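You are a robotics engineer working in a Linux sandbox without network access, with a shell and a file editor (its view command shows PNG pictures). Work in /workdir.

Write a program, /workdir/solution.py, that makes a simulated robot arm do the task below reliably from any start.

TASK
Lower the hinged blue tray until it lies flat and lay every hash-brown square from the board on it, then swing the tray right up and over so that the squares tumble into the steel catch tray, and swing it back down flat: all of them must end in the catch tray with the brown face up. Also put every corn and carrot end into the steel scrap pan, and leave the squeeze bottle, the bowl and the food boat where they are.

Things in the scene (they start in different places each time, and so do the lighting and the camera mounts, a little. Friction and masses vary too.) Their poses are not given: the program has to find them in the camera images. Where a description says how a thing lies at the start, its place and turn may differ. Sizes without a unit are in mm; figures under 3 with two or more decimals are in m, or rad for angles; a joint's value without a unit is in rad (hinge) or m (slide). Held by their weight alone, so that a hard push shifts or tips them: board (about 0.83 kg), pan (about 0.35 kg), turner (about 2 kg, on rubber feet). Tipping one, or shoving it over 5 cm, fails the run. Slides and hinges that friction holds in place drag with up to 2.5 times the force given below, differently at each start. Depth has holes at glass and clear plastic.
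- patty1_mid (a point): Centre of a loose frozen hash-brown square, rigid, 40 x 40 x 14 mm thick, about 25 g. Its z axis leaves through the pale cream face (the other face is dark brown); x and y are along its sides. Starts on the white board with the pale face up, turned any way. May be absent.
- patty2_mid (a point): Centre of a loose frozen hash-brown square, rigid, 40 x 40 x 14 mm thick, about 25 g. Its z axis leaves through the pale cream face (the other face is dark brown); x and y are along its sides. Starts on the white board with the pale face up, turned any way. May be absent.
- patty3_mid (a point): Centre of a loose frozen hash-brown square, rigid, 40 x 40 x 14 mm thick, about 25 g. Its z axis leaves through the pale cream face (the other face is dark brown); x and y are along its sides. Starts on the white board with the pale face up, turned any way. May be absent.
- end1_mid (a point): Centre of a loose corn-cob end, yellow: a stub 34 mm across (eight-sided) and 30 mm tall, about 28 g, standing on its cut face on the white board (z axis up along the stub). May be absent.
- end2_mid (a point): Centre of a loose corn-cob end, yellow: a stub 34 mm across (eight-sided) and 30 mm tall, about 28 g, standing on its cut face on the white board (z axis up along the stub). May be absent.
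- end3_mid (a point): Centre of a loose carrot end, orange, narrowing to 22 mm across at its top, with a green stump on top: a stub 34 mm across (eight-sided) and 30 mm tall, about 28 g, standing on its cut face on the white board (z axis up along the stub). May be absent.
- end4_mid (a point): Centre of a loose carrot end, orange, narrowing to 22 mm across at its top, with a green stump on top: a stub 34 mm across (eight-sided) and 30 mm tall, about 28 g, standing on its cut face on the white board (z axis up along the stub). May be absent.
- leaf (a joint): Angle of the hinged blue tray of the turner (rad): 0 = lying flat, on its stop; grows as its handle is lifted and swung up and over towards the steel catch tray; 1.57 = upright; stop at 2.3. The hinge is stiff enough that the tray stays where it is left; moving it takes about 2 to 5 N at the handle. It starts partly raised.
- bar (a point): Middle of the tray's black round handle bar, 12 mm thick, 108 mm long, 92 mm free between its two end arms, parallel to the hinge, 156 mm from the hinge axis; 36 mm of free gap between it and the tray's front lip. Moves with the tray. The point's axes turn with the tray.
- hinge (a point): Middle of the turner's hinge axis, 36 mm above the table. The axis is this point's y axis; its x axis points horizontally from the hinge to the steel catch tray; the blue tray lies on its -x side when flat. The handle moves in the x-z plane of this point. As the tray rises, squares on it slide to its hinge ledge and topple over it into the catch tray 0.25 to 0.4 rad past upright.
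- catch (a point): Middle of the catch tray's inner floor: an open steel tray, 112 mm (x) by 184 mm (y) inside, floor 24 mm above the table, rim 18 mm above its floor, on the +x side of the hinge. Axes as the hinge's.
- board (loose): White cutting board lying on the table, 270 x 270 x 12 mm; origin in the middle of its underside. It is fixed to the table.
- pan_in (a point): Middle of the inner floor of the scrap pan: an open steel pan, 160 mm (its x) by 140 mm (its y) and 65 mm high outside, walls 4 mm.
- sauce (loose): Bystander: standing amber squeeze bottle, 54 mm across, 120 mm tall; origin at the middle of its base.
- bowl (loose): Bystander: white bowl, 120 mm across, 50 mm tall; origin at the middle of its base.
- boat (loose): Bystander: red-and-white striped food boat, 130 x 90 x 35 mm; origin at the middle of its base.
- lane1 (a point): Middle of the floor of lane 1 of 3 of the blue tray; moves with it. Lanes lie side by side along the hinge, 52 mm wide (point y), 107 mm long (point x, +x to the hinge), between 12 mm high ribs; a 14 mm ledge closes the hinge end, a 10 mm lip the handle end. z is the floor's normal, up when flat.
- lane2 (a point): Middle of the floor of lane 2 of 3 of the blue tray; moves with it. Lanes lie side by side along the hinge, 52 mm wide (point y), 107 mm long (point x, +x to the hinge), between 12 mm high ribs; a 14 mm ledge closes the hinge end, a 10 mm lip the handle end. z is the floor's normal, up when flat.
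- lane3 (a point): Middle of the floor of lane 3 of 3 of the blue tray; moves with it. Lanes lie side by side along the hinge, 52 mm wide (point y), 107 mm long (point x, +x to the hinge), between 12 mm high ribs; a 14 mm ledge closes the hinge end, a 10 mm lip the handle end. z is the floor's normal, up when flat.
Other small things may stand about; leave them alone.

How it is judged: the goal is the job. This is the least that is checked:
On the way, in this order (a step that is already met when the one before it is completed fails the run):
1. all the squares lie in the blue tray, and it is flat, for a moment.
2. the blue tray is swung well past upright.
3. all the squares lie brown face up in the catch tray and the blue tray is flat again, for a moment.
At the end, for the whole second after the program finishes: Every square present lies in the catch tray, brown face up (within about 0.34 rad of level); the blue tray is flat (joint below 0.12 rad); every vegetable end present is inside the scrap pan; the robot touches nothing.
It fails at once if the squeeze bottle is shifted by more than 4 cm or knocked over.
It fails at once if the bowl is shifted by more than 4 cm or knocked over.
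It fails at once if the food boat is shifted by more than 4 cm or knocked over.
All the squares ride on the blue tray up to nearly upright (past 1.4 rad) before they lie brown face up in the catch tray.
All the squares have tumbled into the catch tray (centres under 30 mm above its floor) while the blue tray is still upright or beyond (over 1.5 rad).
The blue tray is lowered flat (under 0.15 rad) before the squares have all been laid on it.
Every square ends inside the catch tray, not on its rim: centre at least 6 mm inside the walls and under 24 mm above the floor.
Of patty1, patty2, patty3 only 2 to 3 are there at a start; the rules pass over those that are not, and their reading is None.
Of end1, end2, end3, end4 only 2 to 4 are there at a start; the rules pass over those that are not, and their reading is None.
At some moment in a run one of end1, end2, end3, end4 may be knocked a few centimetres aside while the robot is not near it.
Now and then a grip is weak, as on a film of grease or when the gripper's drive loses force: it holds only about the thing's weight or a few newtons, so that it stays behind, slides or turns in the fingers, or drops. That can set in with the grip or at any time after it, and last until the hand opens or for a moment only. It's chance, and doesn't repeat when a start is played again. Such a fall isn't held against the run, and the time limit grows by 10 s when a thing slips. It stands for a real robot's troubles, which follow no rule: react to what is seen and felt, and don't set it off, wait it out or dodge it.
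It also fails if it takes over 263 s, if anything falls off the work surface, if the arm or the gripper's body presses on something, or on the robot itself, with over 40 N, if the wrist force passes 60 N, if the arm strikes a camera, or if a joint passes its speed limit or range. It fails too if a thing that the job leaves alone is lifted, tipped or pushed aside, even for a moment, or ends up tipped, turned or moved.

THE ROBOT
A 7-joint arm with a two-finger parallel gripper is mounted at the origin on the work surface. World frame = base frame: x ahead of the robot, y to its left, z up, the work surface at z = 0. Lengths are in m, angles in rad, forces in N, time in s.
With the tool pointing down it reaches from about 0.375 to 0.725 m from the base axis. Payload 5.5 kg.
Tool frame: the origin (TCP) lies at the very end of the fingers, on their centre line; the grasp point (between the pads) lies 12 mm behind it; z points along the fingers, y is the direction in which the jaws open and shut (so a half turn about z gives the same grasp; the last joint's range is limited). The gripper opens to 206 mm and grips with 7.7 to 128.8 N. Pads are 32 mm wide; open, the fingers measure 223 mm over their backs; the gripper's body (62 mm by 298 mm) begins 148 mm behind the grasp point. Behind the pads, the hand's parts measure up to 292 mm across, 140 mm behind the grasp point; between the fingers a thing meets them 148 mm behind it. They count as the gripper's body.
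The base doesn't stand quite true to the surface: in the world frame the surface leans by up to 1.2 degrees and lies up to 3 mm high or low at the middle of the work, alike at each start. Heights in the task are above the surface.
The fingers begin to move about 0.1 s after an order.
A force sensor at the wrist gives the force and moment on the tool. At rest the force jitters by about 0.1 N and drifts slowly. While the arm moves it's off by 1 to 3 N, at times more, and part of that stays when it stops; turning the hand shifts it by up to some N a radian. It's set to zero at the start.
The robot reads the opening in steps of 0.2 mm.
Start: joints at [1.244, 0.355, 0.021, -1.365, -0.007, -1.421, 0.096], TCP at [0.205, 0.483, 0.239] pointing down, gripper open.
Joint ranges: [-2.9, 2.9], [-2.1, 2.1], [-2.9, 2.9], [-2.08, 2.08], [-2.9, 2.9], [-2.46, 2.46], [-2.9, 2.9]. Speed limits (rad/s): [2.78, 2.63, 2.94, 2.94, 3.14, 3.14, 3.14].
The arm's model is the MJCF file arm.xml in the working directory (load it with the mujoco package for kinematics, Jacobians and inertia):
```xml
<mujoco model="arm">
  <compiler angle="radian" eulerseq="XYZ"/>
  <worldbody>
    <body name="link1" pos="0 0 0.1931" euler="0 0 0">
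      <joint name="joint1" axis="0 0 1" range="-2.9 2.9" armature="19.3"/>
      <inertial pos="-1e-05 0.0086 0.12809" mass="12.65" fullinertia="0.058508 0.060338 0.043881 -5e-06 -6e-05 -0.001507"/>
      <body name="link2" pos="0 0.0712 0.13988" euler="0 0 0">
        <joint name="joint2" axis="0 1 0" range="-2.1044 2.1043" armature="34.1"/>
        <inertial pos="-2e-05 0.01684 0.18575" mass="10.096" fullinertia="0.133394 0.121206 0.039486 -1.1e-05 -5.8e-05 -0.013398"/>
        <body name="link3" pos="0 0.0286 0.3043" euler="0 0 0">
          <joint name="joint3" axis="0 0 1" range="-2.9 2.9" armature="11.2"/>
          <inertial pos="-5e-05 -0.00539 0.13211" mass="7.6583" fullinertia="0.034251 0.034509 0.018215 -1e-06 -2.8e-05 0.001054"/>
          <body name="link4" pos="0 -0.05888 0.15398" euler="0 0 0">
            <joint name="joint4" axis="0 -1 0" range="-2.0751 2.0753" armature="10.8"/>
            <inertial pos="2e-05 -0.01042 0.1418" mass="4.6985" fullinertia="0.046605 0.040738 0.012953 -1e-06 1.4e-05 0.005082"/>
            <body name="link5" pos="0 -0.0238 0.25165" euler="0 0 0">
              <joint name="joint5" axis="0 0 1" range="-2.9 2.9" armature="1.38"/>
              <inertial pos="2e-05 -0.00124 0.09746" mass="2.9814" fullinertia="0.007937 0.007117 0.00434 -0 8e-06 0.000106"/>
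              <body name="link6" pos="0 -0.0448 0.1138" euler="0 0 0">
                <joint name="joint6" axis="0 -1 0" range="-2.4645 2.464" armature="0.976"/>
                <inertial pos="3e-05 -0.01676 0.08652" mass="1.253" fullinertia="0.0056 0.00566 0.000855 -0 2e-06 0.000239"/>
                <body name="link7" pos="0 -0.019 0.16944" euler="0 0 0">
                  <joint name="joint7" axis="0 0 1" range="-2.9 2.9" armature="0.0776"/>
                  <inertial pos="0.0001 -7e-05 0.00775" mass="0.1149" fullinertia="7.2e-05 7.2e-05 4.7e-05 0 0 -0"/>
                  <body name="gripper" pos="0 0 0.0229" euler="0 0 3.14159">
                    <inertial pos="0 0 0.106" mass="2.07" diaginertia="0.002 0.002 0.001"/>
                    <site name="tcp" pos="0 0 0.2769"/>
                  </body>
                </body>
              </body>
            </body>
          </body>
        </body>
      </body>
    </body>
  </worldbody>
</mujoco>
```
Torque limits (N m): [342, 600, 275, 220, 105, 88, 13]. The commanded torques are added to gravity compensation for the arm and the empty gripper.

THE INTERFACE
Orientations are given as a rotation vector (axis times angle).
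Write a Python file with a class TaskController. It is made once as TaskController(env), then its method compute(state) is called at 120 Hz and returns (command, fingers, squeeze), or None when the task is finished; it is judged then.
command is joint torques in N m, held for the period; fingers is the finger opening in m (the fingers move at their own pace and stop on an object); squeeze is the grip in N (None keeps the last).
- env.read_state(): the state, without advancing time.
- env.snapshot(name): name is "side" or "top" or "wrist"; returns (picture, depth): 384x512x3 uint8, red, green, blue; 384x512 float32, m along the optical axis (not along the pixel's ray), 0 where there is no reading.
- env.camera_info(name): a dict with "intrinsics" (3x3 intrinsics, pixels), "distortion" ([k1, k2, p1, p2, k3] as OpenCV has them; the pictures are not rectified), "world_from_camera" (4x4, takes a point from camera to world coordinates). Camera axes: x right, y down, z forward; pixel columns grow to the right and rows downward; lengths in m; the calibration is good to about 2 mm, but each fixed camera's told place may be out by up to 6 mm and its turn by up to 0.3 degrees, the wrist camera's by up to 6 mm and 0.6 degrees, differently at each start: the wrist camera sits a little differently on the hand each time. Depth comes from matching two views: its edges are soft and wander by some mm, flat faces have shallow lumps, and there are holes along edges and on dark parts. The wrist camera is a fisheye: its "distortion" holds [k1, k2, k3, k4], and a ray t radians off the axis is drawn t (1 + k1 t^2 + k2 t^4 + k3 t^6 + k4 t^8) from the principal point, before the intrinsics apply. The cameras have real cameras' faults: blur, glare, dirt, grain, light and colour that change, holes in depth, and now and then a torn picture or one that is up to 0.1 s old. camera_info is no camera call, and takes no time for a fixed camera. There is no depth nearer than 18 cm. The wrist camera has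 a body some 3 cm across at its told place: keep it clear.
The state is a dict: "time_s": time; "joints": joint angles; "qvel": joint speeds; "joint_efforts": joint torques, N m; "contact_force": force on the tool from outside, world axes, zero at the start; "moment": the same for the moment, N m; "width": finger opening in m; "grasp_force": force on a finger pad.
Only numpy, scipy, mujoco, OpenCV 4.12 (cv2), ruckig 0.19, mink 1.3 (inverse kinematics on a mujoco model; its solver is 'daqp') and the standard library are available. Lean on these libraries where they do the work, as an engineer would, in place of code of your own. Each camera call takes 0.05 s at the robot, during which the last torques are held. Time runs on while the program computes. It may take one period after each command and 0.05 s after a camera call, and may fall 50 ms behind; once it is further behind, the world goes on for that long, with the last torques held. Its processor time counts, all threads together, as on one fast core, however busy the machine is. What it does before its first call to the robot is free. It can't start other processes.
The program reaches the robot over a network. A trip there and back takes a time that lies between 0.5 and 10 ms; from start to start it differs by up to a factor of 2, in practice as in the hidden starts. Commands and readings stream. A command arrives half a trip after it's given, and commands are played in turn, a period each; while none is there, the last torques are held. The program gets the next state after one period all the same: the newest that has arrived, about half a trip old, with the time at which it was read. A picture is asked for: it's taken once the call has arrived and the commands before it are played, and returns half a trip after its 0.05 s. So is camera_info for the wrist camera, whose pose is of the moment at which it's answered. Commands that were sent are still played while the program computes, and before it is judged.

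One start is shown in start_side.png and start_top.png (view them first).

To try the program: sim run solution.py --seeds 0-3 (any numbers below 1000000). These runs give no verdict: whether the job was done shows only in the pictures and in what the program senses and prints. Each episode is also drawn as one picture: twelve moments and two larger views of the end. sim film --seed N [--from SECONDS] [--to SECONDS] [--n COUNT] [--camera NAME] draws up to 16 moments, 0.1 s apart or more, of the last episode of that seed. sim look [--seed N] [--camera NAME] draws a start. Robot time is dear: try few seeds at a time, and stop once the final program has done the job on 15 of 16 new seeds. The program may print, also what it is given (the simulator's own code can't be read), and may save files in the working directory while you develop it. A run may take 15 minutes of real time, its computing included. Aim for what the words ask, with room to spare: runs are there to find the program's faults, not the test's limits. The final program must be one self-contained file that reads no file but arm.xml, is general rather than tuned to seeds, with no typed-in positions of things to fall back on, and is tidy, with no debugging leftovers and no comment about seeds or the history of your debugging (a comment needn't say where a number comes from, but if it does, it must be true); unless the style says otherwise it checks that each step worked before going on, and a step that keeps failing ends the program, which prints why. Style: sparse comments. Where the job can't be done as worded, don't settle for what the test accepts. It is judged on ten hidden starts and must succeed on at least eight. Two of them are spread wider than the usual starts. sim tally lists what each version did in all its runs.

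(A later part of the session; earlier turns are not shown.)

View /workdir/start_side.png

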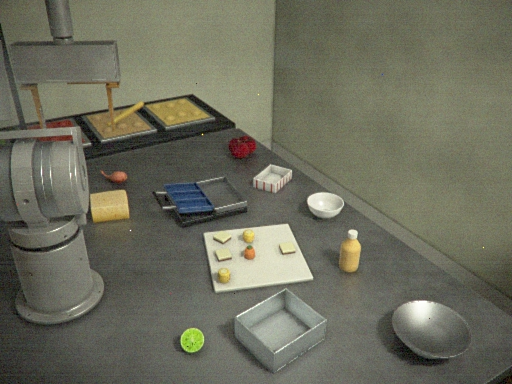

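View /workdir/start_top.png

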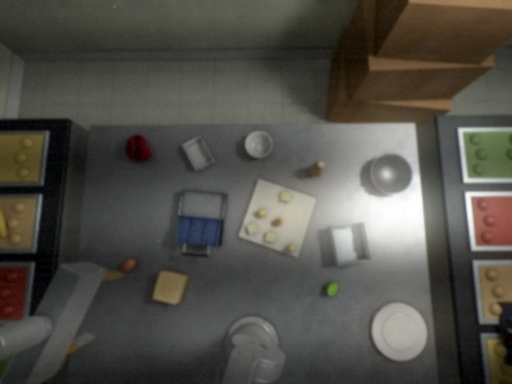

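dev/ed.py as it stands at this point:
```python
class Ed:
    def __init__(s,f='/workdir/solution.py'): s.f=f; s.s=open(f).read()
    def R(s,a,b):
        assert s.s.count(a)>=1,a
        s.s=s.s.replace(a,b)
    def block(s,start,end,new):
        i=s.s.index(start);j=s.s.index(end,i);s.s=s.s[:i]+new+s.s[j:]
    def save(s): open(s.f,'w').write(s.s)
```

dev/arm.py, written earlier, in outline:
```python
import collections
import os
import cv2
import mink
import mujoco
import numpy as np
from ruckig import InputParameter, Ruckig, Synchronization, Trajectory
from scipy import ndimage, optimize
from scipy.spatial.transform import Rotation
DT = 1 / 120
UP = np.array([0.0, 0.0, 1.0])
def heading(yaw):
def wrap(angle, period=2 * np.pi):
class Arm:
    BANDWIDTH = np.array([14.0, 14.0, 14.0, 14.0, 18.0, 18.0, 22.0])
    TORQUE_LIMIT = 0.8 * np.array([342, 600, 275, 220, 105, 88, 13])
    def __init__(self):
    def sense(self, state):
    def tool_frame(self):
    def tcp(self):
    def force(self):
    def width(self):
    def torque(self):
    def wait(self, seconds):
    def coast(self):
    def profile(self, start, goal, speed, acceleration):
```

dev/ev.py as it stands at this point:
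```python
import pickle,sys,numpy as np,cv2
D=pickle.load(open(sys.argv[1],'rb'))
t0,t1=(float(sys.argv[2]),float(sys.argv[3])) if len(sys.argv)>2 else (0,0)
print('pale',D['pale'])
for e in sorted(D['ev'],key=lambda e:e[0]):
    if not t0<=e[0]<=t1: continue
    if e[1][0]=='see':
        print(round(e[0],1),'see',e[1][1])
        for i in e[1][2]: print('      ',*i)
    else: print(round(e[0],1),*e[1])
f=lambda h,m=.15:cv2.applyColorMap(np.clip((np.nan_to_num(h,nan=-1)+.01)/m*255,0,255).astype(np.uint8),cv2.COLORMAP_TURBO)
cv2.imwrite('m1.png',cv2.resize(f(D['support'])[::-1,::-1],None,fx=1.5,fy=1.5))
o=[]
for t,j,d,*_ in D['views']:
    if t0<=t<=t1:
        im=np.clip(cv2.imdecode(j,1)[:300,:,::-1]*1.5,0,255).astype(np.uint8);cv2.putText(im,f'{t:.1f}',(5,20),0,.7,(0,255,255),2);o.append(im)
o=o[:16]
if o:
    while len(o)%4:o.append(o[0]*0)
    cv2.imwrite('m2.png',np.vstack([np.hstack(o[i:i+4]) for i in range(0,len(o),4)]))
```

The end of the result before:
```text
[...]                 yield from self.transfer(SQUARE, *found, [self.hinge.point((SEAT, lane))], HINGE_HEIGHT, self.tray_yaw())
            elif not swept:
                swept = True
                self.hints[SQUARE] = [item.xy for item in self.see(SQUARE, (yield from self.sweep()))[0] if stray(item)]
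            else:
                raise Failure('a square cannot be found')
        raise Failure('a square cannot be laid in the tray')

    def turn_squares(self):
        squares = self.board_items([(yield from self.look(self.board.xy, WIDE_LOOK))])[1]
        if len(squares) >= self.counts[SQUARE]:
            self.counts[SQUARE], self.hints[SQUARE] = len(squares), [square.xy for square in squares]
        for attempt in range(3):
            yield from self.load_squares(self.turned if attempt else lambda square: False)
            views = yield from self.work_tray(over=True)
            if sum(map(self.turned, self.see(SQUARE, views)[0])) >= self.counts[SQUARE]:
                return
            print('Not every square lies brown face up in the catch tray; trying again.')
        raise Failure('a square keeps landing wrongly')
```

```bash
cd /workdir; python - <<'E'
import sys;sys.path.insert(0,'dev')
from ed import Ed
e=Ed();R=e.R;block=e.block
R("""                penalty = 0.03 * (clearance < 0.001) + 0.03 * (shoulder < tip + 0.005)
""","""                if clearance < -0.004:
                    continue
                penalty = 0.03 * (clearance < 0.001) + 0.03 * (shoulder < tip + 0.005)
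""")
R("""    return min(options, key=lambda option: option[0])[1:]
""","""    if not options:
        raise Failure('an item lies where the fingers have no room')
    return min(options, key=lambda option: option[0])[1:]
""")
R("""        arm, grasps = self.arm, []
        turns, shifts = (2, [0.0]) if kind is SQUARE else (24, [0.0, -0.007, 0.007])
""","""        \"\"\"Closes the fingers on an item; returns how far they stand beside its middle, along the pads.\"\"\"
        arm, grasps = self.arm, []
        turns = 2 if kind is SQUARE else 24
""")
R("""0.7 * abs(shift) + 0.04 * repeats) for shift in shifts]""","""0.7 * abs(shift) + 0.04 * repeats)
                       for shift in (0.0, -0.007, 0.007)]""")
R("""            self.blocked.append(place)
""","""            self.blocked.append(place)
        return -place.local(item.xy)[0]
""")
block("        yield from self.pick(kind, item, height)","        if held:\n            on_edge","""        shift = yield from self.pick(kind, item, height)
        hang, bias, last_held = arm.pose[2] - item.base, arm.force, item.xy

        def carrying(motion):
            nonlocal last_held
            for _ in motion:
                if np.linalg.norm(arm.force - bias) > 12:
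                    arm.pose[:3] = arm.tcp
                    yield from arm.fingers(arm.width + 0.012)
                    break
                if arm.width > max(max(arm.widths) - 0.002, EMPTY_WIDTH):
                    last_held = arm.tcp[:2]
                yield
            return arm.opening == 0 and arm.width > EMPTY_WIDTH

        for target in targets:
            yaw = arm.nearest_yaw(target, target_yaw)
            carry = self.ceiling(arm.pose[:2], target, 0.05) + hang + 0.015
            held = ((yield from carrying(arm.move_z(carry, 0.15)))
                    and (yield from carrying(arm.move(target + shift * heading(yaw)[:2], carry, yaw, 0.25, 0.7)))
                    and (yield from carrying(arm.move_z(min(carry, floor + hang + 0.042), 0.15))))
            if not held:
                break
            yield from arm.descend(floor + hang + 0.001, PROBING_SPEED, 5.0)
            if arm.pose[2] < floor + hang + 0.018:
                break
        held = held and arm.width > EMPTY_WIDTH
""")
R("        If the item is lost on the way, notes","        If the item is lost or snags on the way, notes")
e.save()
E
python - <<'E'
import pickle,glob,numpy as np
for f in sorted(glob.glob('data/r_*')):
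    D=pickle.load(open(f,'rb'));L=D['log'];o=[]
    for t,e in D['ev']:
        if e[0]=='transfer':
            k=L[(L[:,0]>t)&(L[:,0]<e[4])&(L[:,13]==0)]
            if len(k)>60: o.append(np.linalg.norm(k[36:,8:11]-k[36,8:11],axis=1).max())
    print(f[7:12],np.round(o,0))
E
cat solution.py dev/tail.py dev/fault2.py > dev/f4.py; sim run dev/f4.py --seeds 3; python dev/ev.py $(ls -t data/r_*|head -1) 103 200 | cut -c1-150 | grep -v turner | head -70
```

View /workdir/m2.png

```text
15007 [4. 4. 4. 4. 4.]
15083 [4. 4. 5. 5. 4. 4. 4.]
15553 [ 4.  4.  4.  3. 15.  4.]
15822 [ 4.  4.  4. 24.]
15830 [5. 4. 4. 4. 4.]
15845 [4. 4. 4. 4. 4.]
16266 [4. 4. 3. 4. 4.]
16535 [4. 4. 4. 3.]
16553 [ 4.  5. 16.  4.]
16596 [5. 4. 5. 4. 4. 4.]
16628 [3. 5. 6. 4. 5. 4.]
16996 [4. 5. 4. 4. 4. 3. 4.]
17269 [5. 4. 4. 4.]
17497 [20.  4.  4.  4.  3.  3.]
17997 [ 4.  5.  4.  4.  3.  3. 18.]
18325 [ 4.  4. 21.  3.  3.  3.  3.  4.  4.]
18542 [4. 5. 3. 4. 3. 3. 4.]
18756 [ 5. 21.  4.  4.  3. 46.  4.]
seed 3: ran (213.25 s, 4.15 s of it while the program computed)
  peaks (forces smoothed over 0.04 s; joint_speed as a share of its limit): {'wrist_N': 9.94, 'joint_speed': 0.71}
  printed:
    [  15.0] Found 3 squares and 2 vegetable ends.
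    [  22.4] fit [ 0.0037  0.0045  0.0019 -0.0006  0.0005 -0.0178 -0.0024  0.0029] lift -0.0026 board [ 0.6015 -0.0161] pan [ 0.4093 -0.3813]
    [  26.1] turner [0.5047 0.3214] 6.2869 0.347 0.96
    [  36.8] turner [0.5047 0.3213] 6.2865 0.004 0.97
    [  65.9] turner [0.5047 0.3214] 6.2863 0.005 0.98
    [  67.3] INJECT ((0.05, -0.1), 0.046)
    [  74.4] turner [0.5048 0.3213] 6.2879 0.005 0.97
    [  84.3] turner [0.5046 0.3213] 6.2861 0.005 0.93
    [  95.3] turner [0.5048 0.3214] 6.2842 0.006 0.89
    [ 105.5] turner [0.5048 0.321 ] 6.282 0.005 0.89
    [ 113.7] turner [0.5047 0.3216] 6.2885 0.006 0.87
    [ 125.1] turner [0.5048 0.3211] 6.2882 0.006 0.87
    [ 135.9] turner [0.505  0.3214] 6.2867 0.006 0.87
    [ 146.6] turner [0.5047 0.3214] 6.285 0.006 0.86
    [ 153.0] No hold on a square; looking for it again.
    [ 154.2] turner [0.5047 0.3218] 6.286 0.006 0.85
    [ 174.5] turner [0.5044 0.3209] 6.2855 0.004 0.85
    [ 174.5] Not every square lies brown face up in the catch tray; trying again.
    [ 175.6] turner [0.5045 0.3208] 6.2871 0.005 0.86
    [ 185.4] turner [0.5043 0.321 ] 6.2841 0.005 0.85
    [ 205.8] turner [0.504  0.3208] 6.2832 0.004 0.84
    [ 210.5] Done: the squares are turned and the ends are in the pan.
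    /workdir/data/r_19273_24862.pkl
seed 3 drawn, picture: /workdir/pics/film_23_3.png
1 run
pale [109. 105.  88.]
105.5 see square
       [0.4543 0.2642] 0.02 0.036 0.0504 [125. 121. 101.] True False 427 [-0.0505 -0.0569]
       [0.4536 0.3784] -0.05 0.036 0.0506 [130. 125. 105.] True False 418 [-0.0509  0.0573]
106.7 see square
       [0.4541 0.2653] -0.0 0.036 0.0505 [153. 148. 124.] True False 450 [-0.0507 -0.0558]
       [0.5572 0.2148] 0.04 0.0135 0.0396 [97.  66.  57.5] False False 138 [ 0.0522 -0.1067]
106.7 transfer square [0.55718841 0.21475362] [0.45466192 0.32110706] 112.925
113.7 see square
       [0.4544 0.2644] 0.03 0.036 0.0505 [125. 120. 100.] True False 435 [-0.0504 -0.0567]
       [0.4543 0.3216] -0.03 0.036 0.0761 [78.  52.  57.5] False False 197 [-0.0504  0.0005]
       [0.4539 0.378 ] -0.05 0.036 0.0505 [130. 125. 104.] True False 418 [-0.0505  0.0569]
114.6 see square
       [0.4541 0.2643] 0.02 0.036 0.0504 [121. 116.  97.] True False 438 [-0.0507 -0.0568]
       [0.4546 0.3788] 0.02 0.036 0.0505 [125. 119. 100.] True False 448 [-0.0499  0.0577]
       [0.4559 0.3211] 0.09 0.036 0.0761 [74.  50.  51.5] False False 185 [-0.0487  0.    ]
114.6 transfer square [0.45593514 0.32114595] [0.45466192 0.32110706] 124.25
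125.1 see square
       [0.4362 0.3211] 1.54 0.036 0.0762 [86. 88. 90.] False True 146 [-0.0685  0.    ]
       [0.4551 0.2645] 0.04 0.036 0.0504 [124. 119. 100.] True False 436 [-0.0498 -0.0566]
       [0.454 0.378] -0.05 0.036 0.0506 [129. 124. 104.] True False 431 [-0.0504  0.0569]
126.1 see square
       [0.4354 0.3207] -1.54 0.036 0.0761 [86. 86. 78.] False False 149 [-0.0693 -0.0004]
       [0.4551 0.2646] 0.01 0.036 0.0503 [115.  110.   92.5] True False 414 [-0.0498 -0.0565]
       [0.4536 0.378 ] -0.03 0.036 0.0504 [116. 111.  93.] True False 414 [-0.0508  0.0569]
126.9 see square
       [0.4365 0.3216] 1.5 0.036 0.0763 [90. 90. 89.] False False 169 [-0.0682  0.0005]
       [0.4544 0.2649] 0.03 0.036 0.0504 [121. 116.  97.] True False 455 [-0.0504 -0.0562]
       [0.454  0.3787] -0.04 0.036 0.0505 [124. 119. 100.] True False 447 [-0.0505  0.0576]
126.9 transfer square [0.43647337 0.32157396] [0.45466192 0.32110706] 135.0167
135.9 see square
       [0.4359 0.3212] -1.55 0.036 0.0762 [86. 88. 89.] False True 148 [-0.0688  0.0001]
       [0.4547 0.2644] 0.01 0.036 0.0504 [124. 119.  99.] True False 434 [-0.0502 -0.0567]
       [0.4541 0.3785] -0.05 0.036 0.0506 [129. 124. 103.] True False 425 [-0.0504  0.0574]
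136.8 see square
       [0.4357 0.3207] -1.56 0.036 0.076 [86. 87. 88.] False False 149 [-0.069  -0.0003]
       [0.4549 0.2646] 0.01 0.036 0.0503 [116. 111.  93.] True False 415 [-0.05   -0.0565]
       [0.4536 0.378 ] -0.06 0.036 0.0504 [116. 112.  94.] True False 412 [-0.0509  0.0569]
137.7 see square
       [0.436  0.3216] 1.5 0.036 0.0763 [78. 79. 80.] False False 170 [-0.0687  0.0005]
       [0.4551 0.2647] -0.02 0.036 0.0505 [121. 116.  97.] True False 442 [-0.0497 -0.0564]
       [0.4541 0.3786] -0.05 0.036 0.0505 [124. 119. 100.] True False 453 [-0.0504  0.0575]
137.7 transfer square [0.43595294 0.32155294] [0.45466192 0.32110706] 145.8
146.6 see square
       [0.4361 0.3207] -1.54 0.036 0.0764 [86. 88. 89.] False True 151 [-0.0686 -0.0003]
       [0.455  0.2647] 0.03 0.036 0.0504 [124. 119.  99.] True False 446 [-0.0498 -0.0564]
       [0.4537 0.378 ] -0.06 0.036 0.0505 [129. 124. 103.] True False 413 [-0.0508  0.0569]
147.6 see square
       [0.4358 0.32  ] -1.53 0.036 0.0761 [86. 88. 89.] False False 148 [-0.0688 -0.001 ]
       [0.4551 0.2646] 0.02 0.036 0.0503 [115. 111.  93.] True False 418 [-0.0498 -0.0565]
       [0.4535 0.3778] -0.05 0.036 0.0504 [116. 112.  94.] True False 408 [-0.0509  0.0567]
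148.4 see square
       [0.4366 0.3219] 1.56 0.036 0.0762 [97.5 85.  71.5] False False 165 [-0.0681  0.0009]
       [0.4545 0.2652] -0.0 0.036 0.0504 [120. 115.  97.] True False 440 [-0.0503 -0.0559]
       [0.4542 0.3784] -0.05 0.036 0.0505 [123. 119.  99.] True False 442 [-0.0502  0.0573]
148.4 transfer square [0.43660606 0.32191515] None 153.3833
153.0 No hold on a square; looking for it again.
154.2 see square
       [0.4549 0.264 ] 0.03 0.036 0.0505 [122. 117.  99.] True False 435 [-0.05   -0.0571]
       [0.4543 0.3779] -0.05 0.036 0.0505 [127. 123. 103.] True False 426 [-0.0502  0.0568]
       [0.4608 0.3192] 0.01 0.036 0.0506 [77. 50. 41.] True False 425 [-0.0439 -0.0019]
154.2 swing True True 171.025 [0.50466164 0.32127479] 6.286540069836298
174.5 see square
       [0.5491 0.2646] 0.04 0.024 0.0379 [78. 50. 41.] True False 406 [ 0.0446 -0.0564]
       [0.5493 0.3193] 0.0 0.024 0.0382 [126. 121. 102.] True False 382 [ 0.0449 -0.0018]
       [0.5494 0.3769] -0.04 0.024 0.0385 [86. 57. 47.] True False 401 [0.0451 0.0559]
174.5 Not every square lies brown face up in the catch tray; trying again.
175.6 see square
       [0.5491 0.2647] 0.03 0.024 0.0383 [78. 49. 40.] True False 421 [ 0.0446 -0.0563]
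       [0.5486 0.32  ] -0.01 0.024 0.0385 [129. 124. 105.] True False 439 [ 0.0442 -0.001 ]
```

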